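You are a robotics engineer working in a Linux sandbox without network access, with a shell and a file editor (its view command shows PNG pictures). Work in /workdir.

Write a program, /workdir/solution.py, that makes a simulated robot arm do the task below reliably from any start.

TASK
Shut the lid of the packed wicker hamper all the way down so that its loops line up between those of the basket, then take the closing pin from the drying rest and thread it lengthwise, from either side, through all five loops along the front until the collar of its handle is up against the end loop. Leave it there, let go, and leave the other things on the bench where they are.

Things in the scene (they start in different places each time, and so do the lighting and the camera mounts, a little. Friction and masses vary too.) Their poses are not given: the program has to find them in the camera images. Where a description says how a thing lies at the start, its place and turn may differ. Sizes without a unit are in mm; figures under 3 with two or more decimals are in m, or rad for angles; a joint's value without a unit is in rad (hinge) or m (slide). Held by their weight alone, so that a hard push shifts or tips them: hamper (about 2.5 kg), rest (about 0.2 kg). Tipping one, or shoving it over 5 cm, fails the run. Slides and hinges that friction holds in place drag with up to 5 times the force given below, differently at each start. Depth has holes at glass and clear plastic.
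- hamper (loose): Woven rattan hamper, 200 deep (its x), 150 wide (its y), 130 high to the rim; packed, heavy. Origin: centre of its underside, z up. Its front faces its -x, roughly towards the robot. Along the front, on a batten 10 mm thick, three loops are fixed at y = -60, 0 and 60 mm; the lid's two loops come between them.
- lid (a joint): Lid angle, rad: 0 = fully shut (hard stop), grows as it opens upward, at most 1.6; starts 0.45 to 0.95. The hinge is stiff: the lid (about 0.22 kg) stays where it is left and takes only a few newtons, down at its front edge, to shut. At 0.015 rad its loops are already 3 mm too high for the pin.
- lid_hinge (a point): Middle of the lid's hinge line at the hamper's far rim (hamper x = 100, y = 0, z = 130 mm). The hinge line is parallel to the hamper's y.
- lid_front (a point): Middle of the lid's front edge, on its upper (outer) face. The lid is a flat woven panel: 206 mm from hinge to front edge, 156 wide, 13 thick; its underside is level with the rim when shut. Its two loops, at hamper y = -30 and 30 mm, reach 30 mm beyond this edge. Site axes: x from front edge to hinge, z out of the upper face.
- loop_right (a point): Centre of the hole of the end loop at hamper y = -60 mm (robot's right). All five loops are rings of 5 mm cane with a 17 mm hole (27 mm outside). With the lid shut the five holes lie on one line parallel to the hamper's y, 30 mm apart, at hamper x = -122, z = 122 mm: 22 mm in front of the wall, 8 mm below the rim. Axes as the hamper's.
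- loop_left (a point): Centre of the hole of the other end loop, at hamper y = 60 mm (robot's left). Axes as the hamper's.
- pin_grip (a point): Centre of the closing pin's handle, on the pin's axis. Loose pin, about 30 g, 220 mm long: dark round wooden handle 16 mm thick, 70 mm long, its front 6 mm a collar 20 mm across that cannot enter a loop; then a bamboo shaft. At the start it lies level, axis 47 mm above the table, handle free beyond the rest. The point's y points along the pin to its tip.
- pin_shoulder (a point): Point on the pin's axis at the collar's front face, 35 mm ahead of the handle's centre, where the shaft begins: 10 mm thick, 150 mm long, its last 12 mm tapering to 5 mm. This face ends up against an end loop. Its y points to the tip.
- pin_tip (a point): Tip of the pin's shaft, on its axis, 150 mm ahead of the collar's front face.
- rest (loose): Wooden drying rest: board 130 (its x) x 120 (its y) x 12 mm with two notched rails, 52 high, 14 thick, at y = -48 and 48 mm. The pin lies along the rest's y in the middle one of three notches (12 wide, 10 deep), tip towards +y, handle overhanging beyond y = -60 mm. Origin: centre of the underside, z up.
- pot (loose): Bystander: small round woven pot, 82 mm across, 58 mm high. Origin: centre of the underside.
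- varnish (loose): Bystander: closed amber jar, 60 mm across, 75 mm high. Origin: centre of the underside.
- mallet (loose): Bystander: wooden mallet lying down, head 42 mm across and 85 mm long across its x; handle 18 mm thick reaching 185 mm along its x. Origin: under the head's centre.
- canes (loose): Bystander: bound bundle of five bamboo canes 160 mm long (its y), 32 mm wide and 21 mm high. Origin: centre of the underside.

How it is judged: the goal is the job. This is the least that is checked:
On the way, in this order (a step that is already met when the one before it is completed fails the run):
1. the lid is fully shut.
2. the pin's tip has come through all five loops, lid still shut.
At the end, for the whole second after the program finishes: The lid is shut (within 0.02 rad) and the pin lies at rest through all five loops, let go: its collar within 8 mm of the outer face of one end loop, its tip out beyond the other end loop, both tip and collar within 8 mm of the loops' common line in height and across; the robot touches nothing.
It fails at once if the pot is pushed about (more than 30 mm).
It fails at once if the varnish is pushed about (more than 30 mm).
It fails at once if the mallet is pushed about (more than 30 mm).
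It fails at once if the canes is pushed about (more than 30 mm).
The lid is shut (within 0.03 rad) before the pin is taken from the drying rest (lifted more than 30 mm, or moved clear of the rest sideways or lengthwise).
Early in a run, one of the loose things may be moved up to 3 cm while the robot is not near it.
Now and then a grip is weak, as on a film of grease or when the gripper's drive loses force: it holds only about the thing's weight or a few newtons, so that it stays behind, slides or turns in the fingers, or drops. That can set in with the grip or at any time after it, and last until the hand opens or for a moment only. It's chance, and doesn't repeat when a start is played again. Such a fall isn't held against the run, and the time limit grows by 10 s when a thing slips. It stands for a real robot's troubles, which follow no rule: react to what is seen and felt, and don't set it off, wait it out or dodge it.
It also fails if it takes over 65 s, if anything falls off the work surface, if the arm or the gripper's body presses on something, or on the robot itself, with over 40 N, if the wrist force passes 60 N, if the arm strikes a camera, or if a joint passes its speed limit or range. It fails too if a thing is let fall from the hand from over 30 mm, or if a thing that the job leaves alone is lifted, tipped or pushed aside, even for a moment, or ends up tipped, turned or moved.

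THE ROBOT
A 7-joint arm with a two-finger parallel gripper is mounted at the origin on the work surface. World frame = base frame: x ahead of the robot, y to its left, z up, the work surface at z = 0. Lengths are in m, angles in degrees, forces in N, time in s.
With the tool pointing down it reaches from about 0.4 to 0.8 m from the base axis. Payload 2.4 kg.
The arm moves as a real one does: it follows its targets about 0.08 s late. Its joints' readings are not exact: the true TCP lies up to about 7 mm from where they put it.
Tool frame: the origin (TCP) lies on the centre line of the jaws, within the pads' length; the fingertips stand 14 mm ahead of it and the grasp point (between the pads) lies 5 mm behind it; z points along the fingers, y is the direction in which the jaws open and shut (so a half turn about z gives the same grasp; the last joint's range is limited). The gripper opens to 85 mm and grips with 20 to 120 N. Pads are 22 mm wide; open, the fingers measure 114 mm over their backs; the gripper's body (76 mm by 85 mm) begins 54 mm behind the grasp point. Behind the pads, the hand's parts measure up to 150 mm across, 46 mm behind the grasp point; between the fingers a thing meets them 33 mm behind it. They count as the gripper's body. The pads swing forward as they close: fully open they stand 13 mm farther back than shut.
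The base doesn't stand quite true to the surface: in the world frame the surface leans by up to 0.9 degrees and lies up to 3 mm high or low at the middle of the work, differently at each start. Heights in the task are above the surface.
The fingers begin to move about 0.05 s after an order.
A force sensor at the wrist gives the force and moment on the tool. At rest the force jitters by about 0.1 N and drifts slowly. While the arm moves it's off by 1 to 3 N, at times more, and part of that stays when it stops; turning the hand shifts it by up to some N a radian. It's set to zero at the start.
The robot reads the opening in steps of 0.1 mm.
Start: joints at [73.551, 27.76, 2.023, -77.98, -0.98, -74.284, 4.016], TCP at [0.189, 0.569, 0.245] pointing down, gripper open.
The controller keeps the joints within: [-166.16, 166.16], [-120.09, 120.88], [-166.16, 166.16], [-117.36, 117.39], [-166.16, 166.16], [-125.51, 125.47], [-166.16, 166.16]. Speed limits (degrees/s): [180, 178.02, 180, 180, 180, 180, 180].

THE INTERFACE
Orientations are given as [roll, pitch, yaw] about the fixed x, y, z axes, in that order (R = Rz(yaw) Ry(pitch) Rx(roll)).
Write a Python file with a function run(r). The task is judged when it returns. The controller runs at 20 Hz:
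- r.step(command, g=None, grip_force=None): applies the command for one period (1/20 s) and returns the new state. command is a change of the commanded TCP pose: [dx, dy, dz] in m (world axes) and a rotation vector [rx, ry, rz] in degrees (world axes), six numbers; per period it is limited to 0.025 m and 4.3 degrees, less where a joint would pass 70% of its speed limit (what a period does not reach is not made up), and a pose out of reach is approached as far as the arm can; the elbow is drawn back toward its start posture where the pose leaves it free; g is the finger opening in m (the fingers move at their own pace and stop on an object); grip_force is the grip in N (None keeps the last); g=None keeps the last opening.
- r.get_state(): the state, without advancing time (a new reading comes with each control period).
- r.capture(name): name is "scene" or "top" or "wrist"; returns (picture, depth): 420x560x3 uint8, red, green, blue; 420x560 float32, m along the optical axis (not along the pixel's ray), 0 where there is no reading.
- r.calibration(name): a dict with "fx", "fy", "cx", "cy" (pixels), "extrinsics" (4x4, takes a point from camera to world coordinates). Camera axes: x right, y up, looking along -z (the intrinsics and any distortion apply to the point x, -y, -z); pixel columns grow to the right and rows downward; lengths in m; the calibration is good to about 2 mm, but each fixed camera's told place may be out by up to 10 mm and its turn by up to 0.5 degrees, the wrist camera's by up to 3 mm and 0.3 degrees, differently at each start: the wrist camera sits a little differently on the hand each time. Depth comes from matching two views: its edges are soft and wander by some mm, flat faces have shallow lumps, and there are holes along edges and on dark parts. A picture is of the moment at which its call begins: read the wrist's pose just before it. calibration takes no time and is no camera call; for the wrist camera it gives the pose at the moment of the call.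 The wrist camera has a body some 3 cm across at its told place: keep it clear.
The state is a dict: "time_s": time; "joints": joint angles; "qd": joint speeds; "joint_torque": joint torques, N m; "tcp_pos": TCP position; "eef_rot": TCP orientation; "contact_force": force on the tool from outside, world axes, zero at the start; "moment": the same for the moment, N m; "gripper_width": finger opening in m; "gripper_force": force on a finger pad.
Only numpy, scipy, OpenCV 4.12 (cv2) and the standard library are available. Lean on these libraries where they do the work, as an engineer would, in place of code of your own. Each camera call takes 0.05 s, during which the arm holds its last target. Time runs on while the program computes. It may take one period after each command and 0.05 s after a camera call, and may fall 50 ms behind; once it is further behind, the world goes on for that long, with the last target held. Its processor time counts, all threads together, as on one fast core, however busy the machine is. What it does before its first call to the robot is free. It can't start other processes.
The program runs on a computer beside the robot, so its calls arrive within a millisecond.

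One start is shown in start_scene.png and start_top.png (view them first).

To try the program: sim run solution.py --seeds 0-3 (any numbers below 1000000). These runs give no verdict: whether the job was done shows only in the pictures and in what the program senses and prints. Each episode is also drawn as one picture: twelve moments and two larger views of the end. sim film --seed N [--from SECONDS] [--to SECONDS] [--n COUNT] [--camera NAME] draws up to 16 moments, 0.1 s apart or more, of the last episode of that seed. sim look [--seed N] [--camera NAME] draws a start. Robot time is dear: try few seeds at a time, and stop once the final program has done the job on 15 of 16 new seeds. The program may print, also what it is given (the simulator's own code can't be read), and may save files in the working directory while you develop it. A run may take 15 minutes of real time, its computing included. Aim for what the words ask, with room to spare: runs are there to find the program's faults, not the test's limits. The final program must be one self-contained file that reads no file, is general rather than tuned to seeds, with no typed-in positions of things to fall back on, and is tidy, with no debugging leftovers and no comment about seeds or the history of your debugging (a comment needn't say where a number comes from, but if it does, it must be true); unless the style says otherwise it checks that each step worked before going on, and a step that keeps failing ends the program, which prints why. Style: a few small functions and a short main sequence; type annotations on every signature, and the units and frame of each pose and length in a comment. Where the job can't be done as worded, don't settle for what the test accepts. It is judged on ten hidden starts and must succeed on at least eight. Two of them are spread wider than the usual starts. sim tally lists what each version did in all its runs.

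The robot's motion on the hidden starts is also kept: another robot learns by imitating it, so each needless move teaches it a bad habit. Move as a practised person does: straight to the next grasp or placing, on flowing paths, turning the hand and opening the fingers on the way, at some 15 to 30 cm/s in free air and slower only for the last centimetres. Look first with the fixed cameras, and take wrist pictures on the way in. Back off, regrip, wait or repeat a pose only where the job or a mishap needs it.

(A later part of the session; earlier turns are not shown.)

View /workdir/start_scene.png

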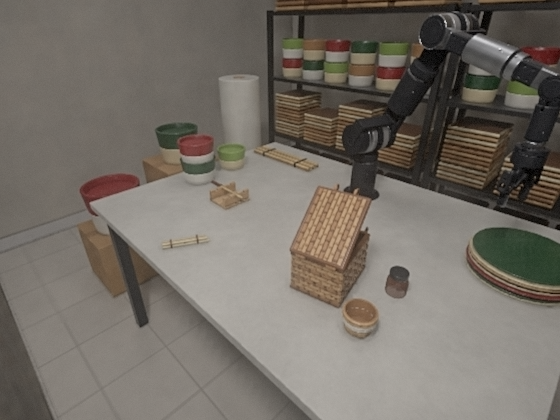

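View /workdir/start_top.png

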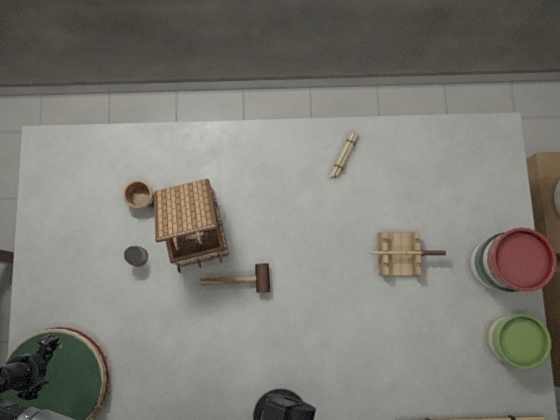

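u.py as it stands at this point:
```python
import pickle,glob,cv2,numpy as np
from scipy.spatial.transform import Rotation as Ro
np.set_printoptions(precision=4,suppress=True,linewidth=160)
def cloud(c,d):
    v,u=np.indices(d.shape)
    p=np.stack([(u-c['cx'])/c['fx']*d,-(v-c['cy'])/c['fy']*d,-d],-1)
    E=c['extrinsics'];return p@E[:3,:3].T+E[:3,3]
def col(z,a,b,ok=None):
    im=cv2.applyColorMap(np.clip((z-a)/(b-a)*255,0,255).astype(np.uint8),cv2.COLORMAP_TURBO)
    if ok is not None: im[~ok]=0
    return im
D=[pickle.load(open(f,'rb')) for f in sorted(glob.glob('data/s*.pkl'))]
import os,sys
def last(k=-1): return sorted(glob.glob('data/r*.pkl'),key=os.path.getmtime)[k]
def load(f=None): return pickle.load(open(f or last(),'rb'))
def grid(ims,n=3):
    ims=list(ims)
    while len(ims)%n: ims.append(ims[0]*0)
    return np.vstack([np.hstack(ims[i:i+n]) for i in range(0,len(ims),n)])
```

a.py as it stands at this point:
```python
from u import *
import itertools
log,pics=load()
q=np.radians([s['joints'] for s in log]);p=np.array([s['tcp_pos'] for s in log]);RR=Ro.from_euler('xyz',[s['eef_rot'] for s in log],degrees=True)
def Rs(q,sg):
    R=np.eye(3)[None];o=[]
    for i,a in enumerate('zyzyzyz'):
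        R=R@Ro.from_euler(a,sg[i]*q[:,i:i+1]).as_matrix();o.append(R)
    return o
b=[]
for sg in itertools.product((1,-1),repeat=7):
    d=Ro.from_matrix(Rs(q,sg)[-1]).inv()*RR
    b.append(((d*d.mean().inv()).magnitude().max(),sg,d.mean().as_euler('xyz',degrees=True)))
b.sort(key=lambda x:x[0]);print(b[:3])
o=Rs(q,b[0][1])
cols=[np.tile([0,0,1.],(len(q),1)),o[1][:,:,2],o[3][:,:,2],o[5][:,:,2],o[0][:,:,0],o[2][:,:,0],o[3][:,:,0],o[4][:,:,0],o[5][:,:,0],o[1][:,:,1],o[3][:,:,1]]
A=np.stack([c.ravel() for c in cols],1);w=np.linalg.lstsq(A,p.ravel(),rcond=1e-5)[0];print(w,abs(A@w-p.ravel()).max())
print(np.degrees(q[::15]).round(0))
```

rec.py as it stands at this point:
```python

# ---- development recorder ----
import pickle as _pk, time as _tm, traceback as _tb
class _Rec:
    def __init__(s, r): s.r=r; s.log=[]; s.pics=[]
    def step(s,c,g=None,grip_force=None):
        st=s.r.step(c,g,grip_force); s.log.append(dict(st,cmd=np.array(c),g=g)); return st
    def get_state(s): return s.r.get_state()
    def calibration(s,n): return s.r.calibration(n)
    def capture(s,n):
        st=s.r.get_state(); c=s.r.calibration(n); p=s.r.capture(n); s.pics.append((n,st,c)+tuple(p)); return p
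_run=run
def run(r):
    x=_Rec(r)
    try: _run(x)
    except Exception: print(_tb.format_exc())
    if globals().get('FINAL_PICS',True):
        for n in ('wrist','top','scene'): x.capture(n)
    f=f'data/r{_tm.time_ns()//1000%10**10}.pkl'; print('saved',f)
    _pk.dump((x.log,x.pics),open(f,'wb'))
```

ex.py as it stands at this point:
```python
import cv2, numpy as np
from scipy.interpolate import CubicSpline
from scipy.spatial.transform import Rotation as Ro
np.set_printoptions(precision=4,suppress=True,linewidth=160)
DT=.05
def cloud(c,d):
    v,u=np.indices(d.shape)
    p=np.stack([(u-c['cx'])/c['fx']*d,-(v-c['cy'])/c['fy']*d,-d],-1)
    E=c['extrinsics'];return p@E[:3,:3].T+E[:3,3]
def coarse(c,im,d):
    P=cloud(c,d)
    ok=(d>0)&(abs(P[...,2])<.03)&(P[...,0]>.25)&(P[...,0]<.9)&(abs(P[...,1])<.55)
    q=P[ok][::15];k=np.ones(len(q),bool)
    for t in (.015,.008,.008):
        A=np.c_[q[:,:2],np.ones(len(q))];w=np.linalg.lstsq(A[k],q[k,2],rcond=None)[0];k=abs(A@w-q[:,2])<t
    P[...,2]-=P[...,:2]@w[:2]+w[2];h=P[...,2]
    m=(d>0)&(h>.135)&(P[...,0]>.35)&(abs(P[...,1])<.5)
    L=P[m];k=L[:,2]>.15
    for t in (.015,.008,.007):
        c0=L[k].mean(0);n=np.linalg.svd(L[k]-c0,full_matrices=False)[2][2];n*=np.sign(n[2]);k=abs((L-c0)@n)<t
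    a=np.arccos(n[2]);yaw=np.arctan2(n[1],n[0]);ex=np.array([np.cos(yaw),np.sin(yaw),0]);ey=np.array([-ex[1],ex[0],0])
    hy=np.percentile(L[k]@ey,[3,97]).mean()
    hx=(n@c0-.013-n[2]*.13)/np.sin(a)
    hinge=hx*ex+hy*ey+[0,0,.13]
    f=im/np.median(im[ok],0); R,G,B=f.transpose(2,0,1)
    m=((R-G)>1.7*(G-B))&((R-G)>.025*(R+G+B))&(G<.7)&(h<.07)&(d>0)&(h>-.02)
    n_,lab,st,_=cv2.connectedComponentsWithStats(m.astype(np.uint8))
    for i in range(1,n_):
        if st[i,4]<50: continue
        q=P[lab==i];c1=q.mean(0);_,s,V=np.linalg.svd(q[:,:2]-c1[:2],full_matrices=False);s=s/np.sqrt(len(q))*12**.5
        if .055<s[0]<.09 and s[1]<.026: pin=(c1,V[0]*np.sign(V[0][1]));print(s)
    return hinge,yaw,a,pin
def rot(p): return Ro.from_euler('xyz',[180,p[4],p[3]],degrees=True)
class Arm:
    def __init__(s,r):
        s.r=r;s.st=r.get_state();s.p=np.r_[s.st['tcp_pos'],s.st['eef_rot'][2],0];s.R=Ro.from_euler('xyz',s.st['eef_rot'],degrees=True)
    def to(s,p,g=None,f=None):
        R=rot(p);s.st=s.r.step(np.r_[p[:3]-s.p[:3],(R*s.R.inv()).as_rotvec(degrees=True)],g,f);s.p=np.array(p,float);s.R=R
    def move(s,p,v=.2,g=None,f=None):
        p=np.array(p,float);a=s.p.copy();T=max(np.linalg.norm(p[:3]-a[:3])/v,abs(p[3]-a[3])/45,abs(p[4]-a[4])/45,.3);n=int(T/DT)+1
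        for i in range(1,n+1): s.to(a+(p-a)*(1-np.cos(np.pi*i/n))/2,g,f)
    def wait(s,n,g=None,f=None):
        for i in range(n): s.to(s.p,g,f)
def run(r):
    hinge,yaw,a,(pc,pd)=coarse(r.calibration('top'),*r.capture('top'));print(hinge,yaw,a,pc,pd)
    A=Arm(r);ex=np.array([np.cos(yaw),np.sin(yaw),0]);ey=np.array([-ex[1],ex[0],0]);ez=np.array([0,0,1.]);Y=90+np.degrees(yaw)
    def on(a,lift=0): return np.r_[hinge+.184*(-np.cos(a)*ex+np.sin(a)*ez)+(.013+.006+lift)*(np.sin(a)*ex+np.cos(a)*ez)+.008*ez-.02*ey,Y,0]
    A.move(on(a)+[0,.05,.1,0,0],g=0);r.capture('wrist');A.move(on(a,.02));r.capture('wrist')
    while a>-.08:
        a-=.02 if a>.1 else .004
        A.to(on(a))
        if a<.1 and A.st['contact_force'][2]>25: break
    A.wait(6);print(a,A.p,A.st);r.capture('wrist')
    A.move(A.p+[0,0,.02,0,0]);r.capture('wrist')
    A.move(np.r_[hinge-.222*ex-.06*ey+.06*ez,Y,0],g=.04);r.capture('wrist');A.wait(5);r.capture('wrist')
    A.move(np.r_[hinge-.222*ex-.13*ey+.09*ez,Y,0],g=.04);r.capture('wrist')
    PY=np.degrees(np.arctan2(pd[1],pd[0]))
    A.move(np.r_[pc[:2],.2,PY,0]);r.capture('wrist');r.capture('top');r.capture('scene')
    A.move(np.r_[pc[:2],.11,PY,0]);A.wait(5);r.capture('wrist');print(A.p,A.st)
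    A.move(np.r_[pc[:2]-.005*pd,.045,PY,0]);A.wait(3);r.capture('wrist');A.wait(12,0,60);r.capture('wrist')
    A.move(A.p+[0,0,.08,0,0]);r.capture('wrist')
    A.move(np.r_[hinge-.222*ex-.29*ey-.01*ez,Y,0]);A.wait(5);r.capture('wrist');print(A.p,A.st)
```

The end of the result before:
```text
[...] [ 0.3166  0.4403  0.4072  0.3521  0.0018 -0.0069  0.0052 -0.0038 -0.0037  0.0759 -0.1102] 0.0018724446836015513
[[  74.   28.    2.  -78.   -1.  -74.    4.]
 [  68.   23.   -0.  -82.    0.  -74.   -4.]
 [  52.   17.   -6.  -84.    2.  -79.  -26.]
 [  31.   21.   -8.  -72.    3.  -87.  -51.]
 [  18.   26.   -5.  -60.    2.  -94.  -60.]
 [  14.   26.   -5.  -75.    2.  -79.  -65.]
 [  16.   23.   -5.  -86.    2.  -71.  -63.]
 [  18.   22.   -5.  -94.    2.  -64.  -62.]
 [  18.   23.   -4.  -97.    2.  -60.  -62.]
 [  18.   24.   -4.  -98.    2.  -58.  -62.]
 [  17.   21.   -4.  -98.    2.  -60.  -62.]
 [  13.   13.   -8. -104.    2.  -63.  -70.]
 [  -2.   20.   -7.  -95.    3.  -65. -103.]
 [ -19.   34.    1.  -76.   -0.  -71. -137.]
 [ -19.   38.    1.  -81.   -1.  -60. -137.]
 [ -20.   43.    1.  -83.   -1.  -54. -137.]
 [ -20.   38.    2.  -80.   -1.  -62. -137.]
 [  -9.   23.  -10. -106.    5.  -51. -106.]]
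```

```bash
cd /workdir; python3 - <<'E'
s=open('ex.py').read()
s=s[:s.index('def run(r)')].replace("[180,p[4],p[3]]","[180+p[5],p[4],p[3]]").replace("s.st['eef_rot'][2],0]","s.st['eef_rot'][2],0,0]").replace("abs(p[4]-a[4])/45","abs(p[4]-a[4])/45,abs(p[5]-a[5])/45")
s=s.replace("s.p=np.array(p,float)","s.p=np.array(p,float)")
s+='''
def run(r):
    A=Arm(r)
    def go(p):
        A.move(p,g=.04);A.wait(6);print(p,A.st['tcp_pos'],A.st['eef_rot'],A.st['joints'].round(0))
    go([.42,.2,.42,80,0,0]);go([.42,-.25,.35,80,0,0])
    go([.36,-.12,.122,75,0,15]);go([.30,-.12,.122,75,0,22]);go([.45,-.2,.122,75,0,0])
    go([.5,-.42,.12,120,0,0]);go([.5,-.42,.12,145,0,0]);go([.5,-.42,.12,160,0,0]);go([.45,-.2,.122,75,0,0])
'''
open('ex2.py','w').write(s)
E
cat ex2.py rec.py > dev.py; sim run dev.py --seeds 0
cat > a.py <<'E'
from u import *
from scipy.signal import lfilter
log,pics=load()
p=np.array([s['tcp_pos'] for s in log]);c=np.cumsum([s['cmd'][:3] for s in log],0)+p[0]
n=130
A=np.stack([np.roll(c,k,0)[8:n].ravel() for k in range(4)],1);w=np.linalg.lstsq(A,p[8:n].ravel(),rcond=None)[0];print(w,abs(A@w-p[8:n].ravel()).max())
for k in np.arange(.6,1.8,.1):
    t=np.arange(len(c));e=np.stack([np.interp(t-k,t,c[:,i]) for i in range(3)],1)-p;print(round(k,1),np.sqrt((e[:n]**2).mean()))
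E
python3 a.py
```

```text
seed 0: ran (15.35 s)
  peaks (forces smoothed over 0.04 s; joint_speed as a share of its limit): {'wrist_N': 1.85, 'joint_speed': 0.73}
  printed:
    [0.42, 0.2, 0.42, 80, 0, 0] [0.4204 0.2011 0.4202] [-179.9698   -0.0825   80.065 ] [ 38.  10. -10. -78.   2. -92. -52.]
    [0.42, -0.25, 0.35, 80, 0, 0] [ 0.4209 -0.2494  0.3507] [179.9437  -0.0514  80.0693] [ -12.   15.  -19.  -82.    5.  -83. -111.]
    [0.36, -0.12, 0.122, 75, 0, 15] [ 0.3601 -0.1198  0.1223] [-164.9916   -0.0342   74.9807] [  -4.   23.  -12. -109.    5.  -64.  -93.]
    [0.3, -0.12, 0.122, 75, 0, 22] [ 0.3001 -0.1194  0.1224] [-158.0252   -0.0619   74.9787] [  -4.   22.  -13. -113.    4.  -68.  -95.]
    [0.45, -0.2, 0.122, 75, 0, 0] [ 0.4508 -0.1996  0.1222] [179.9842  -0.0784  75.0011] [ -11.   26.  -11. -102.    6.  -53. -100.]
    [0.5, -0.42, 0.12, 120, 0, 0] [ 0.4996 -0.4198  0.12  ] [179.9855  -0.0842 119.9431] [ -39.   40.    4.  -76.   -3.  -64. -155.]
    [0.5, -0.42, 0.12, 145, 0, 0] [ 0.5002 -0.4201  0.1211] [-179.9502    0.0148  144.969 ] [ -59.   38.   35.  -84.  -23.  -65. -166.]
    [0.5, -0.42, 0.12, 160, 0, 0] [ 0.4994 -0.4199  0.1195] [-179.9433   -0.189   159.6473] [ -78.   44.   65.  -90.  -42.  -73. -166.]
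    [0.45, -0.2, 0.122, 75, 0, 0] [ 0.4499 -0.1998  0.1226] [179.9649  -0.0371  74.6854] [ -41.   19.   25. -111.  -10.  -52.  -85.]
    saved data/r7108059025.pkl
seed 0 drawn, picture: /workdir/pics/film_14_0.png
1 run
[ 0.3453 -1.0323  2.6653 -0.9785] 0.002992492357577481
0.6 0.004787685523586579
0.7 0.004185836565293682
0.8 0.003587645437764262
0.9 0.0029953044553172013
1.0 0.0024131255106494757
1.1 0.0018560629340360665
1.2 0.001347741722055482
1.3 0.0009682402248135891
1.4 0.0008990070999921984
1.5 0.001195232884435951
1.6 0.0016728995126872128
1.7 0.0022177121455167767
1.8 0.0027906172776837987
```

```bash
cd /workdir; cat > solution.py <<'E'
"""Shut the wicker hamper's lid and thread the closing pin through its five loops.

Lengths are in m, angles in rad, forces in N, times in s. A Frame is a 4x4 matrix, in the
world frame unless a comment names another. The frames in use:
  hamper  origin under the hamper's centre, x from front to hinge, z up
  pin     origin on the axis at the collar's front face, x towards the tip
  line    where the pin frame lies when the pin is home, threaded from the robot's right
  hand    the tool frame; its x, the side of the wrist camera, is kept towards the pin's tip
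"""
from collections import deque
from dataclasses import dataclass
from typing import Any, Callable, Optional, Sequence

import cv2
import numpy as np
from numpy.linalg import inv, norm
from scipy.interpolate import BSpline
from scipy.optimize import least_squares
from scipy.spatial import cKDTree
from scipy.spatial.transform import Rotation
from scipy.stats import binned_statistic, theilslopes

Array = np.ndarray
Frame = np.ndarray

# The hamper (m, hamper frame) and its lid (m).
HINGE = np.array([0.100, 0.0, 0.130])
LID_LENGTH, LID_WIDTH, LID_THICKNESS = 0.206, 0.156, 0.013
LID_TOP = HINGE[2] + LID_THICKNESS
LOOP_X, LOOP_Z = -0.122, 0.122
LOOP_YS = np.array([-0.06, -0.03, 0.0, 0.03, 0.06])
LOOP_RADIUS, CANE_RADIUS = 0.011, 0.0025

# The pin (m).
SHAFT_LENGTH, HANDLE_LENGTH, COLLAR_LENGTH = 0.150, 0.070, 0.006
SHAFT_RADIUS, HANDLE_RADIUS, COLLAR_RADIUS = 0.005, 0.008, 0.010

# The robot.
PERIOD, LAG = 0.05, 0.068  # s
FINGERTIP, GRASP_POINT, WRIST = 0.014, -0.005, -0.33  # m along the hand's z
MIN_WRIST_RADIUS = 0.45  # m from the base axis; nearer, the elbow folds to its limit
TURN_ARM = 0.22  # m of path that one rad of turning counts for

# The way of working.
FAST, LOOKING, SLOW, CREEP = 0.28, 0.12, 0.08, 0.015  # m/s
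ACCELERATION = 0.7  # m/s^2
OPEN, GRIP_FORCE = 0.038, 70.0  # m, N
GRIP_BACK = 0.043  # m from the collar's front face back to the grasp point
ENTRY = -SHAFT_LENGTH - 0.015  # m along the line: the tip is just short of the first loop
TRIES = 5


class Mishap(Exception):
    """A step did not work."""


class PinLoose(Mishap):
    """The pin has left the fingers or does not stay put in them."""


# ---------------------------------------------------------------- geometry

def frame(x: float = 0.0, y: float = 0.0, z: float = 0.0,
          roll: float = 0.0, pitch: float = 0.0, yaw: float = 0.0) -> Frame:
    """Frame from a position (m) and angles about the fixed axes (rad)."""
    result = np.eye(4)
    result[:3, :3] = Rotation.from_euler("xyz", [roll, pitch, yaw]).as_matrix()
    result[:3, 3] = x, y, z
    return result


def frame_along(origin: Array, direction: Array) -> Frame:
    """Frame at origin (m) with its x along direction and its y level."""
    x, y, z = direction
    return frame(*origin, pitch=np.arctan2(-z, np.hypot(x, y)), yaw=np.arctan2(y, x))


def shifted(pose: Frame, offset: Sequence[float]) -> Frame:
    """The pose moved by offset (m, world axes)."""
    return frame(*offset) @ pose


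def local(pose: Frame, points: Array) -> Array:
    """Points (m) expressed in the frame pose."""
    return (points - pose[:3, 3]) @ pose[:3, :3]


def angle_between(a: Frame, b: Frame) -> float:
    """Angle (rad) between the x axes of two frames."""
    return float(np.arccos(np.clip(a[:3, 0] @ b[:3, 0], -1, 1)))


def loop_line(hamper: Frame) -> Frame:
    """The line frame: on the outer face of the right loop, x through the holes."""
    return hamper @ frame(LOOP_X, LOOP_YS[0] - CANE_RADIUS, LOOP_Z, yaw=np.pi / 2)


def fit_plane(points: Array, bands: Sequence[float]) -> tuple[Array, Array, Array]:
    """Centre (m), upward normal and inliers (m) of a plane, in ever narrower bands (m)."""
    inliers = points
    for band in bands:
        if len(inliers) < 50:
            raise Mishap("a surface that should be in view is not")
        centre = inliers.mean(axis=0)
        normal = np.linalg.eigh(np.cov(inliers.T))[1][:, 0]
        inliers = points[abs((points - centre) @ normal) < band]
    return centre, normal * np.sign(normal[2]), inliers


def thinned(points: Array, count: int) -> Array:
    """About count of the points, evenly picked."""
    return points[::max(1, len(points) // count)]


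# ---------------------------------------------------------------- seeing

@dataclass
class View:
    """The pixels of one picture that have a sound depth."""
    valid: Array  # image mask of these pixels
    points: Array  # m, world frame; from a fixed camera z is the height above the table
    colours: Array  # red, green, blue; the table is (1, 1, 1)
    hand: Frame  # the hand at the moment of the picture

    def wood(self) -> Array:
        """Mask of what is neither the grey table nor the black robot."""
        red, _, blue = self.colours.T
        return (red > 1.15 * blue) & (red > 0.15)

    def bamboo(self) -> Array:
        """Mask of the yellow of the pin's shaft."""
        red, green, blue = self.colours.T
        return (green - blue > 1.6 * (red - green)) & (green > 1.08 * blue) & (green > 0.25)

    def dark_wood(self) -> Array:
        """Mask of the red-brown of the pin's handle."""
        red, green, blue = self.colours.T
        return (red - green > 2.0 * (green - blue)) & (red > 1.1 * green) & (red > 0.12) & (green < 0.75)


def hand_of(state: dict) -> Frame:
    """The hand's pose in a state of the robot."""
    return frame(*state["tcp_pos"], *np.radians(state["eef_rot"]))


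def look(r: Any, camera: str) -> View:
    """Take a picture and turn it into coloured points."""
    hand, lens = hand_of(r.get_state()), r.calibration(camera)
    picture, depth = r.capture(camera)
    steps = cv2.morphologyEx(depth, cv2.MORPH_GRADIENT, np.ones((3, 3), np.uint8))
    valid = (depth > 0) & (steps < 0.035 * depth)
    rows, columns = np.nonzero(valid)
    rays = np.c_[(columns - lens["cx"]) / lens["fx"], (lens["cy"] - rows) / lens["fy"], -np.ones(len(rows))]
    points = local(inv(lens["extrinsics"]), rays * depth[valid][:, None])
    colours = picture[valid].astype(np.float32)
    table = np.flatnonzero(abs(points[:, 2]) < 0.03)[::20]
    if camera != "wrist":
        centre, normal, _ = fit_plane(points[table], (0.015, 0.008, 0.008))
        points[:, 2] = (points - centre) @ normal
    return View(valid, points, colours / np.median(colours[table], axis=0), hand)


def find_open_lid(view: View) -> tuple[Frame, float]:
    """The hamper frame and the lid's angle (rad), from the lid's face, front edge and left edge."""
    x, y, z = view.points.T
    points = thinned(view.points[view.wood() & (z > LID_TOP + 0.01) & (x > 0.3) & (x < 1) & (abs(y) < 0.55)], 4000)
    centre, normal, face = fit_plane(points, (0.02, 0.012, 0.008, 0.006, 0.005))
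    angle, yaw = np.arccos(normal[2]), np.arctan2(normal[1], normal[0])
    lid = frame(*centre, pitch=angle, yaw=yaw)
    on_lid = local(lid, face)
    front, left = np.percentile(on_lid[:, 0], 1.5), np.percentile(on_lid[:, 1], 99)
    hinge = lid @ frame(front + LID_LENGTH - 0.004, left + 0.003 - LID_WIDTH / 2, -LID_THICKNESS)
    return frame(*hinge[:3, 3], yaw=yaw) @ frame(*-HINGE), float(angle)


def align_to_lid(points: Array, hamper: Frame) -> Frame:
    """The hamper frame, set to the shut lid's face and front edge; its y stays a guess."""
    top = thinned(points[abs(local(hamper, points)[:, 2] - LID_TOP) < 0.012], 6000)
    centre, normal, face = fit_plane(top, (0.006, 0.004, 0.003, 0.003))
    level = np.eye(4)
    level[:3, :3] = Rotation.align_vectors([normal], [hamper[:3, 2]])[0].as_matrix() @ hamper[:3, :3]
    level[:3, 3] = hamper[:3, 3] + normal * ((centre - hamper[:3, 3]) @ normal - LID_TOP)
    x, y, _ = local(level, face).T
    edge, bins, _ = binned_statistic(y, x, "min", bins=20)
    seen = np.isfinite(edge)
    slope, front = theilslopes(edge[seen], (bins[1:] + bins[:-1])[seen] / 2, method="joint")[:2]
    return level @ frame(front - HINGE[0] + LID_LENGTH, yaw=-np.arctan(slope))


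def find_loops(view: View, guess: Frame, pin: Optional[Frame] = None) -> tuple[Frame, float]:
    """The hamper frame fitted to the loops, and how much too high the lid's loops stand (m)."""
    points = view.points[view.wood()]
    points = points[(abs(local(guess, points) - [0, 0, LOOP_Z]) < [0.18, 0.13, 0.04]).all(axis=1)]
    if pin is not None:
        points = points[abs(pin_misfit(local(pin, points))) > 0.002]
    hamper = align_to_lid(points, guess)
    near = local(hamper, points) - [LOOP_X, 0, LOOP_Z]
    under_strap = (near[:, 0] > -0.003) & (near[:, 2] > 0.008)
    near = thinned(near[(near[:, 0] < 0.006) & (np.hypot(near[:, 0], near[:, 2]) < 0.022) & ~under_strap], 700)
    if len(near) < 60:
        raise Mishap("the loops are not in view")
    shifts = np.arange(-0.04, 0.04, 0.001)
    apart = abs(near[:, 1, None, None] - shifts[:, None] - LOOP_YS).min(axis=2)
    shift = shifts[np.argmin(np.minimum(apart, 0.008).mean(axis=0) + 0.01 * abs(shifts))]
    loop = abs(near[:, 1, None] - shift - LOOP_YS).argmin(axis=1)

    def misfit(p: Array) -> Array:
        x, y, z = local(frame(*p[:3], yaw=p[3]), near).T
        return np.hypot(np.hypot(x, z - p[4] * (loop % 2)) - LOOP_RADIUS, y - LOOP_YS[loop]) - CANE_RADIUS

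    fit = least_squares(misfit, [0, shift, 0, 0, 0], loss="cauchy", f_scale=0.001, x_scale=[1, 1, 1, 20, 1], max_nfev=25)
    if np.median(abs(fit.fun)) > 0.0015:
        raise Mishap("the loops do not fit their shape")
    centre = frame(LOOP_X, 0, LOOP_Z)
    return hamper @ centre @ frame(*fit.x[:3], yaw=fit.x[3]) @ inv(centre), float(fit.x[4])


def lid_corner(view: View, hamper: Frame) -> Array:
    """Where a fixed camera sees the shut lid's back and left edges (m, hamper frame)."""
    points = local(hamper, view.points[view.wood()])
    top = points[(abs(points - [0, 0, LID_TOP]) < [0.16, 0.13, 0.015]).all(axis=1)]
    return np.percentile(top[:, :2], 95, axis=0) if len(top) else np.zeros(2)


def spot_pin(view: View) -> Optional[Frame]:
    """A rough pin frame from a handle-sized dark patch with bamboo beyond one end."""
    x, y, z = view.points.T
    on_bench = (z > -0.02) & (z < 0.17) & (np.hypot(x, y) > 0.25) & (np.hypot(x, y) < 0.9)
    mask = np.zeros(view.valid.shape, np.uint8)
    mask[view.valid] = view.dark_wood() & on_bench
    _, labels, stats, _ = cv2.connectedComponentsWithStats(cv2.dilate(mask, np.ones((3, 3), np.uint8)))
    labels, bamboo = (labels * mask)[view.valid], view.points[view.bamboo() & on_bench]
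    best, best_score = None, 3
    for label in 1 + np.flatnonzero(stats[1:, cv2.CC_STAT_AREA] > 60):
        patch = view.points[labels == label]
        spread, axes = np.linalg.eigh(np.cov(patch[:, :2].T))
        width, length = np.sqrt(12 * abs(spread))
        if not (0.04 < length < 0.09 and width < 0.026):
            continue
        for sign in (1, -1):
            pin = frame_along(patch.mean(axis=0), np.r_[sign * axes[:, 1], 0]) @ frame(HANDLE_LENGTH / 2)
            along, across, up = local(pin, bamboo).T
            on_shaft = (abs(across) < 0.008 + 0.08 * along) & (abs(up) < 0.03 + 0.5 * along)
            score = np.count_nonzero(np.histogram(along[on_shaft], 15, (0, SHAFT_LENGTH))[0])
            if score > best_score:
                best, best_score = pin, score
    return best


def pin_misfit(points: Array) -> Array:
    """Radial distance (m) of points (m, pin frame) from the pin's surface."""
    along = points[..., 0]
    radius = np.select([along > 0, along > -COLLAR_LENGTH, along > -HANDLE_LENGTH],
                       [SHAFT_RADIUS, COLLAR_RADIUS, HANDLE_RADIUS], 0.0)
    return np.hypot(points[..., 1], points[..., 2]) - radius


def fit_pin(view: View, region: Array, forward: Array) -> Frame:
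    """The pin frame fitted to the shaft inside the mask region; the tip is on the side of forward."""
    shaft = thinned(view.points[region & view.bamboo()], 600)
    if len(shaft) < 60:
        raise PinLoose("the pin is not where it should be")
    line = cv2.fitLine(np.float32(1000 * shaft), cv2.DIST_FAIR, 0, 0.01, 0.001).ravel()
    pin = frame_along(line[3:] / 1000 - [0, 0, 0.7 * SHAFT_RADIUS], line[:3] * np.sign(line[:3] @ forward))

    def refined(start: Frame, points: Array, misfit: Callable[[Array], Array]) -> Frame:
        def moved(p: Array) -> Frame:
            return start @ frame(0, p[0], p[1], 0, p[2], p[3])
        return moved(least_squares(lambda p: misfit(local(moved(p), points)), np.zeros(4), loss="cauchy",
                                   f_scale=0.001, x_scale=[1, 1, 20, 20], max_nfev=15).x)

    pin = refined(pin, shaft, lambda p: norm(p[:, 1:], axis=1) - SHAFT_RADIUS)
    wood = view.points[view.wood()]
    near = local(pin, wood)
    wood = thinned(wood[(abs(near[:, 1]) < 0.011) & (abs(near[:, 2] - 0.006) < 0.01) & (abs(near[:, 0]) < 0.16)], 1500)
    on_axis = local(pin, shaft)
    rear = np.percentile(on_axis[norm(on_axis[:, 1:], axis=1) < 0.01, 0], 1)
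    slides = rear + np.arange(-0.03, 0.015, 0.0005)
    misfits = pin_misfit(local(pin, wood) - slides[:, None, None] * [1, 0, 0])
    pin = pin @ frame(slides[np.minimum(abs(misfits), 0.0025).sum(axis=1).argmin()])
    body = wood[abs(pin_misfit(local(pin, wood))) < 0.002]
    if np.count_nonzero(local(pin, body)[:, 0] > 0) < 40:
        raise PinLoose("what is in view does not fit the pin's shape")
    return refined(pin, body, pin_misfit)


def find_pin_near(view: View, guess: Frame, slack: float) -> Frame:
    """The pin frame of a lying pin that is within slack (m) of guess."""
    along, across, up = local(guess, view.points).T
    region = (abs(along - SHAFT_LENGTH / 2) < SHAFT_LENGTH / 2 + slack) & (abs(across) < slack)
    return fit_pin(view, region & (abs(up) < 0.018 + 0.2 * abs(along) * (up > 0)), guess[:3, 0])


def find_pin_in_hand(view: View) -> Frame:
    """The pin frame in the hand frame, its y as near as may be to the hand's."""
    points = local(view.hand, view.points)
    region = (abs(points[:, 1]) < 0.012) & (norm(points, axis=1) < 0.2)
    pin = inv(view.hand) @ fit_pin(view, region, view.hand[:3, :3] @ [1, 0, 0.7])
    if norm(local(pin, np.array([0, 0, GRASP_POINT]))[1:]) > 0.022:
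        raise PinLoose("the pin has slid out from between the pads")
    return frame_along(pin[:3, 3], pin[:3, 0])


# ---------------------------------------------------------------- moving

def coordinates(hand: Frame) -> Array:
    """x, y, z (m), roll, pitch, yaw (rad) of a hand pose, unwrapped the way the wrist can turn."""
    roll, pitch, yaw = Rotation.from_matrix(hand[:3, :3]).as_euler("xyz")
    bearing = np.arctan2(hand[1, 3], hand[0, 3])
    return np.r_[hand[:3, 3], roll % (2 * np.pi), pitch, bearing + (yaw - bearing + np.pi) % (2 * np.pi) - np.pi]


class Arm:
    """Moves the hand along smooth curves, and keeps its latest state."""

    def __init__(self, r: Any) -> None:
        self.r = r
        self.state = r.get_state()
        self.target = hand_of(self.state)
        self.velocity = np.zeros(6)  # of the target's coordinates, per s
        self.sent = deque([np.r_[self.state["time_s"], coordinates(self.target)]], maxlen=8)
        self.width, self.grip = self.state["gripper_width"], GRIP_FORCE  # as ordered: m, N

    @property
    def force(self) -> Array:
        """Force on the hand (N, world axes)."""
        return np.array(self.state["contact_force"])

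    @property
    def holding(self) -> bool:
        """Whether the closing fingers are kept apart by something as thick as the pin."""
        return self.width == 0 and 0.006 < self.state["gripper_width"] < 0.023

    def step(self, pose: Frame, trim: float = 0.2) -> None:
        """Command pose for one period, making up the share trim of the following error."""
        times, *courses = np.array(self.sent).T
        due = frame(*(np.interp(self.state["time_s"] - LAG, times, course) for course in courses))
        command = np.zeros(6)
        for weight, to, start in ((1, pose, self.target), (trim, due, hand_of(self.state))):
            turn = Rotation.from_matrix(to[:3, :3] @ start[:3, :3].T).as_rotvec(degrees=True)
            command += weight * np.r_[to[:3, 3] - start[:3, 3], turn]
        self.state = self.r.step(command, self.width, self.grip)
        before, after, now = coordinates(self.target), coordinates(pose), self.state["time_s"]
        self.sent.extend([np.r_[now - 0.999 * PERIOD, before], np.r_[now, after]])
        self.target, self.velocity = pose, (after - before) / PERIOD

    def plan(self, corners: Sequence[Frame], speed: float = FAST, end_speed: float = 0.0,
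             leave: float = 0.0) -> list[Frame]:
        """A pose per period on a curve that rounds the corners and ends leave (m) short of the last."""
        scale = np.array([1, 1, 1, TURN_ARM, TURN_ARM, TURN_ARM])
        start, present = coordinates(self.target), norm(self.velocity * scale)
        control = np.array([start, start + 0.12 * self.velocity, *map(coordinates, corners)])
        knots = np.r_[0, 0, np.linspace(0, 1, len(control) - 1), 1, 1]
        curve = BSpline(knots, control, 2)(np.linspace(0, 1, 300))
        length = np.r_[0, np.cumsum(norm(np.diff(curve, axis=0) * scale, axis=1) + 1e-9)]
        along = np.linspace(0, max(length[-1] - leave, 0.3 * length[-1]), 150)
        curve = np.array([np.interp(along, length, course) for course in curve.T]).T
        bend = np.r_[0, norm(np.diff(curve * scale, 2, axis=0), axis=1), 0] / along[1] ** 2
        limit = np.minimum(np.sqrt(1.5 * ACCELERATION / (bend + 1e-6)), speed)
        limit = np.minimum(limit, max(end_speed, CREEP) + 5 * (along[-1] - along))
        limit[0] = max(present, CREEP)
        speeds = np.sqrt((limit ** 2 + 2 * ACCELERATION * abs(along[:, None] - along)).min(axis=1))
        times = np.r_[0, np.cumsum(2 * along[1] / (speeds[1:] + speeds[:-1]))]
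        ticks = np.linspace(0, times[-1], max(1, round(times[-1] / PERIOD)) + 1)[1:]
        return [frame(*row) for row in zip(*(np.interp(ticks, times, course) for course in curve.T))]

    def glide(self, corners: Sequence[Frame], speed: float = FAST, end_speed: float = 0.0,
              leave: float = 0.0, max_force: float = 12.0) -> None:
        """Follow a planned curve; stop with a Mishap on a knock (N) or when a held pin is lost."""
        held, resting = self.holding, self.force
        for pose in self.plan(corners, speed, end_speed, leave):
            self.step(pose)
            if held and not self.holding:
                raise PinLoose("the pin has dropped from the fingers")
            if min(norm(self.force), norm(self.force - resting)) > max_force:
                self.step(hand_of(self.state), trim=0)
                self.velocity[:] = 0
                raise Mishap("the hand met something in its way")
        if end_speed == 0:
            self.velocity[:] = 0

    def creep(self, direction: Array, reach: float, push: float, speed: float) -> bool:
        """Go along direction (world) for up to reach (m); True once the push has grown by push (N)."""
        resting = self.force
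        for _ in range(int(np.ceil(reach / (speed * PERIOD)))):
            self.step(shifted(self.target, direction * speed * PERIOD), trim=0)
            if (resting - self.force) @ direction > push:
                break
        self.velocity[:] = 0
        return bool((resting - self.force) @ direction > push)

    def set_fingers(self, width: float) -> None:
        """Order an opening (m) and stay until the fingers are there or bear on something."""
        self.width = width
        for _ in range(20):
            self.step(self.target, trim=0)
            gripping = width == 0 and self.state["gripper_force"] > 0.3 * self.grip
            if gripping or abs(self.state["gripper_width"] - width) < 0.008:
                break


def hand_for(pin: Frame, lean: float, held: Optional[Frame] = None) -> Frame:
    """The hand pose that holds the pin at pin, leaning (rad) about its axis; held is the pin in the hand frame."""
    held = frame(GRIP_BACK, 0, GRASP_POINT) if held is None else held
    return pin @ frame(roll=np.pi + lean) @ inv(held)


def lean_for(pin: Frame) -> float:
    """The least lean (rad) about the pin's axis that keeps the wrist far enough from the base."""
    leans = np.radians(sorted(range(-26, 27, 2), key=abs))
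    radii = np.array([norm((hand_for(pin, lean) @ frame(z=WRIST))[:2, 3]) for lean in leans])
    return float(leans[np.minimum(radii, MIN_WRIST_RADIUS).argmax()])


def threading_lean(hamper: Frame) -> float:
    """The lean (rad) for all work at the hamper, so that the camera's mounting error cancels."""
    return lean_for(loop_line(hamper) @ frame(ENTRY - 0.02))


def hand_over(hamper: Frame, fingertip: Array) -> Frame:
    """The hand pose, turned as for threading, with the shut fingers' tip at fingertip (m, hamper frame)."""
    return hamper @ frame(*fingertip, roll=np.pi + threading_lean(hamper), yaw=np.pi / 2) @ frame(z=-FINGERTIP)


# ---------------------------------------------------------------- the lid

def on_lid(angle: float) -> Array:
    """The spot to push (m, hamper frame), a little behind the front edge, at a lid angle (rad)."""
    spot = frame(*HINGE, pitch=angle) @ frame(0.024 - LID_LENGTH, 0, LID_THICKNESS + 0.007 * np.sin(angle))
    return spot[:3, 3]


def reach_lid(arm: Arm, hamper: Frame, angle: float) -> tuple[Frame, float]:
    """Come in over the open lid, shutting the fingers; return the hamper and angle (rad) seen there."""
    arm.width = 0.0
    spot = on_lid(angle)
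    above = hand_over(hamper, spot + [0, 0, 0.085])
    midway = above.copy()
    midway[:2, 3] = (above[:2, 3] + arm.target[:2, 3]) / 2
    arm.glide([midway, above, hand_over(hamper, spot)], end_speed=LOOKING, leave=0.085)
    return find_open_lid(look(arm.r, "wrist"))


def push_lid(arm: Arm, hamper: Frame, angle: float) -> None:
    """Push the lid down its arc and onto its stop, yielding so as not to drag the hamper."""
    turned = hand_over(hamper, np.zeros(3))
    spots = [on_lid(angle) + [0, 0, 0.035], *map(on_lid, np.linspace(angle, 0.035, 6))]
    give = 0.0  # m towards the hinge
    for pose in arm.plan([shifted(turned, hamper[:3, :3] @ spot) for spot in spots], 0.15, 0.025):
        give = np.clip(give + 0.0001 * arm.force @ hamper[:3, 0], -0.005, 0.025)
        arm.step(shifted(pose, give * hamper[:3, 0]), trim=0)
        if norm(arm.force) > 35:
            return
    arm.creep(-hamper[:3, 2], 0.025, 7.0, 0.02)


def shut_lid(arm: Arm, hamper: Frame, angle: float) -> tuple[Frame, Array]:
    """Shut the lid and check it on leaving; return the hamper frame and the scene camera's lid corner."""
    for _ in range(3):
        push_lid(arm, hamper, angle)
        scene = look(arm.r, "scene")
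        rise = shifted(arm.target, [0, 0, 0.06])
        arm.glide([rise, hand_over(hamper, np.array([-0.11, -0.055, LID_TOP + 0.065]))], end_speed=LOOKING, max_force=45)
        hamper, too_high = find_loops(look(arm.r, "wrist"), hamper)
        if too_high < 0.0015:
            return hamper, lid_corner(scene, hamper)
        angle = 0.06 + too_high / LID_LENGTH
    raise Mishap("the lid does not stay shut")


def survey_loops(arm: Arm, hamper: Frame) -> Frame:
    """Rise beside the hamper and measure the loops afresh; return the hamper frame."""
    lookout = hand_over(hamper, np.array([-0.15, -0.06, LID_TOP + 0.12]))
    arm.glide([shifted(arm.target, [0, 0, lookout[2, 3] - arm.target[2, 3]]), lookout])
    return find_loops(look(arm.r, "wrist"), hamper)[0]


# ---------------------------------------------------------------- the pin

def in_loops(pin: Frame, hamper: Frame) -> bool:
    """Whether the pin's shaft passes through the first loop."""
    along, *off_axis = local(pin, loop_line(hamper)[:3, 3])
    return bool(-0.01 < along < SHAFT_LENGTH and norm(off_axis) < 0.009)


def grasp_pose(pin: Frame, table: float) -> Frame:
    """The hand pose on the handle, with the fingertips kept above the table's height (m, world)."""
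    lean = lean_for(pin)
    hand = hand_for(frame_along(pin[:3, 3], pin[:3, 0]), lean)
    lowest = table + FINGERTIP + 0.002 + OPEN / 2 * np.sin(abs(lean))
    return hand @ frame(z=min(0.0, hand[2, 3] - lowest))


def grasp_pin(arm: Arm, guess: Frame) -> Frame:
    """Come down on the pin, measuring it on the way, and grip its handle; return the pin frame."""
    arm.width, arm.grip = OPEN, GRIP_FORCE
    hand = grasp_pose(guess, 0.0)
    above = hand @ frame(z=min(hand[2, 3] - arm.target[2, 3], -0.11))
    arm.glide([above, hand], end_speed=LOOKING, leave=0.1)
    view = look(arm.r, "wrist")
    pin = find_pin_near(view, guess, 0.055)
    around = view.points[norm(view.points[:, :2] - hand[:2, 3], axis=1) < 0.15, 2]
    hand = grasp_pose(pin, float(np.percentile(around, 15)))
    arm.glide([hand @ frame(z=-0.05), hand])
    arm.set_fingers(0.0)
    if not arm.holding:
        raise PinLoose("the fingers shut beside the pin")
    return pin


def lift_pin(arm: Arm, pin: Frame) -> Optional[Frame]:
    """Lift the pin and return it in the hand frame; if it sags, put it back, let go and return None."""
    grasp = arm.target
    arm.glide([shifted(grasp, [0, 0, 0.028])], end_speed=LOOKING)
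    held = find_pin_in_hand(look(arm.r, "wrist"))
    if angle_between(held, inv(grasp) @ pin) < 0.07:
        return held
    print("the pin turned in the fingers as it was lifted: gripping it again")
    arm.glide([shifted(grasp, [0, 0, 0.002])], SLOW)
    arm.set_fingers(OPEN)
    return None


def present_pin(arm: Arm, hamper: Frame, held: Frame) -> Frame:
    """Carry the pin's tip to just short of the first loop; return the pin in the hand frame as seen there."""
    line, lean = loop_line(hamper), threading_lean(hamper)
    for _ in range(3):
        entry = hand_for(line @ frame(ENTRY), lean, held)
        run_up = hand_for(line @ frame(ENTRY - 0.035), lean, held)
        clear = shifted(arm.target, [0, 0, max(0.0, 0.7 * (entry[2, 3] - arm.target[2, 3]))])
        tip = local(line, (clear @ held @ frame(SHAFT_LENGTH))[:3, 3])
        if tip[0] > -0.03:  # the tip is abreast of the hamper: it has to go back before it goes down
            clear = shifted(clear, (-0.05 - tip[0]) * line[:3, 0])
        arm.glide([clear, run_up, entry], end_speed=0.06, leave=0.012)
        expected, held = held, find_pin_in_hand(look(arm.r, "wrist"))
        if angle_between(held, expected) < 0.03:
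            return held
        if angle_between(held, np.eye(4)) > 0.8:
            break
    raise PinLoose("the pin keeps turning in the fingers")


def thread_pin(arm: Arm, hamper: Frame, held: Frame) -> None:
    """Slide the pin along the loops' line until the collar touches the first loop."""
    line, lean = loop_line(hamper), threading_lean(hamper)
    start = local(line, (arm.target @ held)[:3, 3])[0]
    if start < -0.02:
        stations = (start + 0.006, start + 0.012, -0.008)
        try:
            arm.glide([hand_for(line @ frame(x), lean, held) for x in stations], SLOW, 0.025, max_force=7.0)
        except Mishap:
            withdraw_pin(arm, line)
            raise
    view = look(arm.r, "wrist")
    pin = view.hand @ find_pin_in_hand(view)
    seen = find_loops(view, hamper, pin)[0]
    print("DBG mid", local(loop_line(seen), pin[:3, 3]) * 1000, local(loop_line(seen), (pin @ frame(.06))[:3, 3]) * 1000, local(line, loop_line(seen)[:3, 3]) * 1000)
    if not in_loops(pin, seen):
        withdraw_pin(arm, line)
        raise Mishap("the pin went past the loops")
    lead = local(line, arm.target[:3, 3])[0] - local(line, view.hand[:3, 3])[0]
    gap = -local(loop_line(seen), pin[:3, 3])[0] - lead
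    room = -0.03 - local(line, arm.target[:3, 3])[0]  # the fingers stay clear of the lid's corner
    print("DBG touch", arm.creep(line[:3, 0], min(gap + 0.002, room), 2.5, CREEP), gap, room)


def withdraw_pin(arm: Arm, line: Frame) -> None:
    """Draw the hand back along the line until the tip is clear of the hamper."""
    back = ENTRY - GRIP_BACK - 0.025 - local(line, arm.target[:3, 3])[0]
    arm.glide([shifted(arm.target, back * line[:3, 0])], 0.15, max_force=25)


def release_pin(arm: Arm, hamper: Frame) -> tuple[Frame, Frame]:
    """Let go and rise; return the pin frame and the hamper frame as seen from above."""
    guess = arm.target @ frame(GRIP_BACK, 0, GRASP_POINT)
    arm.set_fingers(OPEN)
    arm.glide([arm.target @ frame(z=-0.1)])
    view = look(arm.r, "wrist")
    pin = find_pin_near(view, frame_along(guess[:3, 3], guess[:3, 0]), 0.012)
    return pin, find_loops(view, hamper, pin)[0]


def is_home(pin: Frame, hamper: Frame) -> bool:
    """Whether the pin lies along the loops' line with its collar at the first loop."""
    collar, tip = (local(loop_line(hamper), (pin @ frame(x))[:3, 3]) for x in (0, SHAFT_LENGTH))
    print("DBG home", collar * 1000, tip * 1000)
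    return bool(collar[0] > -0.003 and norm(collar[1:]) < 0.007 and norm(tip[1:]) < 0.009)


# ---------------------------------------------------------------- getting a loose pin back

def free_place(overview: View, hand: Frame) -> Frame:
    """A pin frame on bare table, well within reach, near the hand and heading as it does."""
    x, y, z = overview.points.T
    things = cKDTree(overview.points[(z > 0.015) & (z < 0.4), :2])
    places = thinned(overview.points[(abs(z) < 0.01) & (np.hypot(x, y) > 0.48) & (np.hypot(x, y) < 0.7), :2], 1500)
    heading = hand[:2, 0] / norm(hand[:2, 0])
    along = np.linspace(-0.05, GRIP_BACK + SHAFT_LENGTH, 7)
    room = things.query(places[:, None] + along[:, None] * heading, distance_upper_bound=0.1)[0].min(axis=1)
    place = places[np.argmax(20 * np.minimum(room, 0.07) - norm(places - hand[:2, 3], axis=1))]
    return frame_along(np.r_[place + GRIP_BACK * heading, HANDLE_RADIUS], np.r_[heading, 0])


def lay_down(arm: Arm, overview: View) -> Frame:
    """Put a dangling pin on the table, tip first, and let go; return its rough pin frame."""
    pin = free_place(overview, arm.target)
    low, reach = hand_for(pin, 0.0) @ frame(z=-0.022), GRIP_BACK + SHAFT_LENGTH
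    arc = [low @ frame(0.7 * reach * (1 - np.cos(a)), 0, -reach * np.sin(a)) for a in (1.3, 0.8, 0.4, 0.0)]
    high = reach + 0.1
    arm.glide([shifted(pose, [0, 0, high - pose[2, 3]]) for pose in (arm.target, arc[0])], end_speed=LOOKING)
    arm.grip = 20.0
    arm.glide(arc, 0.18, max_force=30)
    arm.set_fingers(OPEN)
    return pin


def search_pin(arm: Arm) -> Frame:
    """Open the hand, rise and look for the pin, stepping aside if need be; return its rough pin frame."""
    arm.set_fingers(OPEN)
    x, y = arm.target[:2, 3]
    bearing, radius = np.arctan2(y, x), np.clip(np.hypot(x, y), 0.48, 0.62)
    rise = [shifted(arm.target, [0, 0, max(0.0, 0.25 - arm.target[2, 3])])]
    for aside in (0.0, -0.35, 0.7):
        lookout = frame(yaw=bearing + aside) @ frame(radius, 0, 0.3, roll=np.pi, yaw=np.pi / 2)
        arm.glide([*rise, lookout])
        rise = []
        for camera in ("wrist", "top"):
            pin = spot_pin(look(arm.r, camera))
            if pin is not None:
                return pin
    raise Mishap("the pin is nowhere to be seen")


def recover_pin(arm: Arm, overview: View) -> Frame:
    """Free the hand of a loose pin; return the rough pin frame where it now lies."""
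    if arm.holding:
        try:
            lay_down(arm, overview)
        except PinLoose as mishap:
            print(mishap)
    return search_pin(arm)


# ---------------------------------------------------------------- the job

def pin_hamper(arm: Arm, overview: View, hamper: Frame, corner: Array, pin: Frame) -> None:
    """Take the pin and thread it home, going on from wherever a mishap leaves it."""
    doubtful = False  # whether the hamper may no longer be where it was measured
    for _ in range(TRIES):
        try:
            if arm.holding:
                held = find_pin_in_hand(look(arm.r, "wrist"))
            else:
                pin = grasp_pin(arm, pin)
                print("DBG corner", lid_corner(look(arm.r, "scene"), hamper) - corner)
                held = inv(arm.target) @ pin @ frame(roll=np.pi) if in_loops(pin, hamper) else lift_pin(arm, pin)
                if held is None:
                    continue
            if not in_loops(arm.target @ held, hamper):
                if doubtful:
                    hamper, doubtful = survey_loops(arm, hamper), False
                held = present_pin(arm, hamper, held)
            thread_pin(arm, hamper, held)
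            pin, hamper = release_pin(arm, hamper)
            if is_home(pin, hamper):
                return
            print("the pin is not home yet")
        except PinLoose as mishap:
            print(mishap)
            pin = recover_pin(arm, overview)
        except Mishap as mishap:
            print(mishap)
            doubtful = True
    raise Mishap(f"the pin is not home after {TRIES} tries")


def run(r: Any) -> None:
    """Shut the lid, then pin it."""
    arm = Arm(r)
    try:
        overview = look(r, "top")
        pin = spot_pin(overview)
        if pin is None:
            raise Mishap("the pin is not in the top picture")
        hamper, angle = reach_lid(arm, *find_open_lid(overview))
        hamper, corner = shut_lid(arm, hamper, angle)
        pin_hamper(arm, overview, hamper, corner, pin)
        print("done: the lid is shut and the pin is home")
    except Mishap as mishap:
        print(f"stopped: {mishap}")
E
cat >> u.py <<'E'
class Fake:
    def __init__(s,st,c,im,d): s.a=(st,c,im,d)
    def get_state(s): return s.a[0]
    def calibration(s,n): return s.a[1]
    def capture(s,n): return s.a[2:]
def view(p):
    import solution as S
    return S.look(Fake(*p[1:]),p[0])
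def pv(F): return np.r_[F[:3,3]*1000,Ro.from_matrix(F[:3,:3]).as_euler('xyz',degrees=True)].round(2)
import time
def T(f,*a):
    t=time.process_time();r=f(*a);print(f'   [{f.__name__} {1000*(time.process_time()-t):.0f}ms]',end=' ');return r
E
cat > a.py <<'E'
from u import *
import solution as S
for x in D:
    v=view(('top',x['state'])+x['top']);h,a=S.find_open_lid(v);p=S.spot_pin(v);print(pv(h),round(a,2),None if p is None else pv(p),np.degrees(S.threading_lean(h)))
log,pics=load('data/r6786922706.pkl')
V=[view(p) for p in pics];T(view,pics[0]);T(view,pics[3])
pin=T(S.spot_pin,V[0])
for i in (0,1,2): h,a=T(S.find_open_lid,V[i]);print(pv(h),a)
for i in (3,4,5,6,7): g,l=T(S.find_loops,V[i],h);print(pv(S.loop_line(g)),l*1000)
for i in (8,11,12): print(pv(T(S.find_pin_near,V[i],pin,.055)),pv(T(S.spot_pin,V[i])))
for i in (13,14,15,16): print(pv(T(S.find_pin_in_hand,V[i])))
for i in (10,18): print(T(S.lid_corner,V[i],g))
E
OMP_NUM_THREADS=1 python3 a.py
```

```text
[591.48  90.73   4.08   0.     0.   -15.42] 0.85 None 6.000000000000001
[607.78 106.66   5.13   0.     0.   -14.47] 0.75 [ 502.12 -322.84   50.04    0.      0.     85.25] 2.0
[597.86  20.04   4.09   0.     0.   -14.38] 0.75 [ 508.97 -360.24   45.86    0.      0.    112.21] 0.0
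[573.9  126.28   2.17   0.     0.     2.7 ] 0.49 [ 553.46 -368.42   42.03    0.      0.    114.86] 0.0
[605.5  103.79   2.83   0.     0.    16.18] 0.61 [ 489.93 -382.8    43.35    0.      0.     87.9 ] 0.0
[570.88 168.79   6.34   0.     0.    -5.96] 0.92 [ 477.95 -209.04   48.54    0.      0.     97.78] 4.0
[567.75  81.81   2.77   0.     0.    -8.57] 0.46 [ 535.08 -350.15   42.94    0.      0.     50.75] 2.0
[575.11  48.89   1.89   0.     0.    -9.85] 0.61 None 0.0
[502.28 248.8    4.96   0.     0.    10.78] 0.88 None 2.0
[609.86 103.18   3.25   0.     0.   -12.42] 0.71 [ 371.69 -380.1    43.54    0.      0.     62.94] 0.0
[571.41 101.91   5.74   0.     0.    11.01] 0.81 None 0.0
[573.26 145.53   2.64   0.     0.   -17.2 ] 0.52 None 12.000000000000002
   [view 65ms]    [view 26ms]    [spot_pin 24ms]    [find_open_lid 6ms] [591.48  90.73   4.08   0.     0.   -15.42] 0.8509246901573349
   [find_open_lid 8ms] [586.18  83.56   7.21   0.     0.   -16.22] 0.8548187467258517
   [find_open_lid 9ms] [586.77  82.42   7.81   0.     0.   -16.03] 0.8559484249202796
   [find_loops 76ms] [447.57  52.64 124.82   0.55   0.07  74.47] 4.153168242708114
   [find_loops 92ms] [450.27  55.81 127.39   0.63   0.01  74.74] 0.13099341056566743
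   [find_loops 55ms] [447.84  53.   124.15   0.45  -0.29  74.19] -0.16668606777951234
   [find_loops 57ms] [447.58  52.79 124.15   0.45  -0.3   74.09] 0.026782110799485465
   [find_loops 56ms] [447.91  54.13 123.74   0.51  -0.89  74.61] -0.33823709764182025
Traceback (most recent call last):
  File "/workdir/a.py", line 10, in <module>
    for i in (8,11,12): print(pv(T(S.find_pin_near,V[i],pin,.055)),pv(T(S.spot_pin,V[i])))
                                 ~^^^^^^^^^^^^^^^^^^^^^^^^^^^^^^^
  File "/workdir/u.py", line 31, in T
    t=time.process_time();r=f(*a);print(f'   [{f.__name__} {1000*(time.process_time()-t):.0f}ms]',end=' ');return r
                            ~^^^^
  File "/workdir/solution.py", line 289, in find_pin_near
    along, across, up = local(guess, view.points).T
                        ~~~~~^^^^^^^^^^^^^^^^^^^^
  File "/workdir/solution.py", line 85, in local
    return (points - pose[:3, 3]) @ pose[:3, :3]
                     ~~~~^^^^^^^
TypeError: 'NoneType' object is not subscriptable
```

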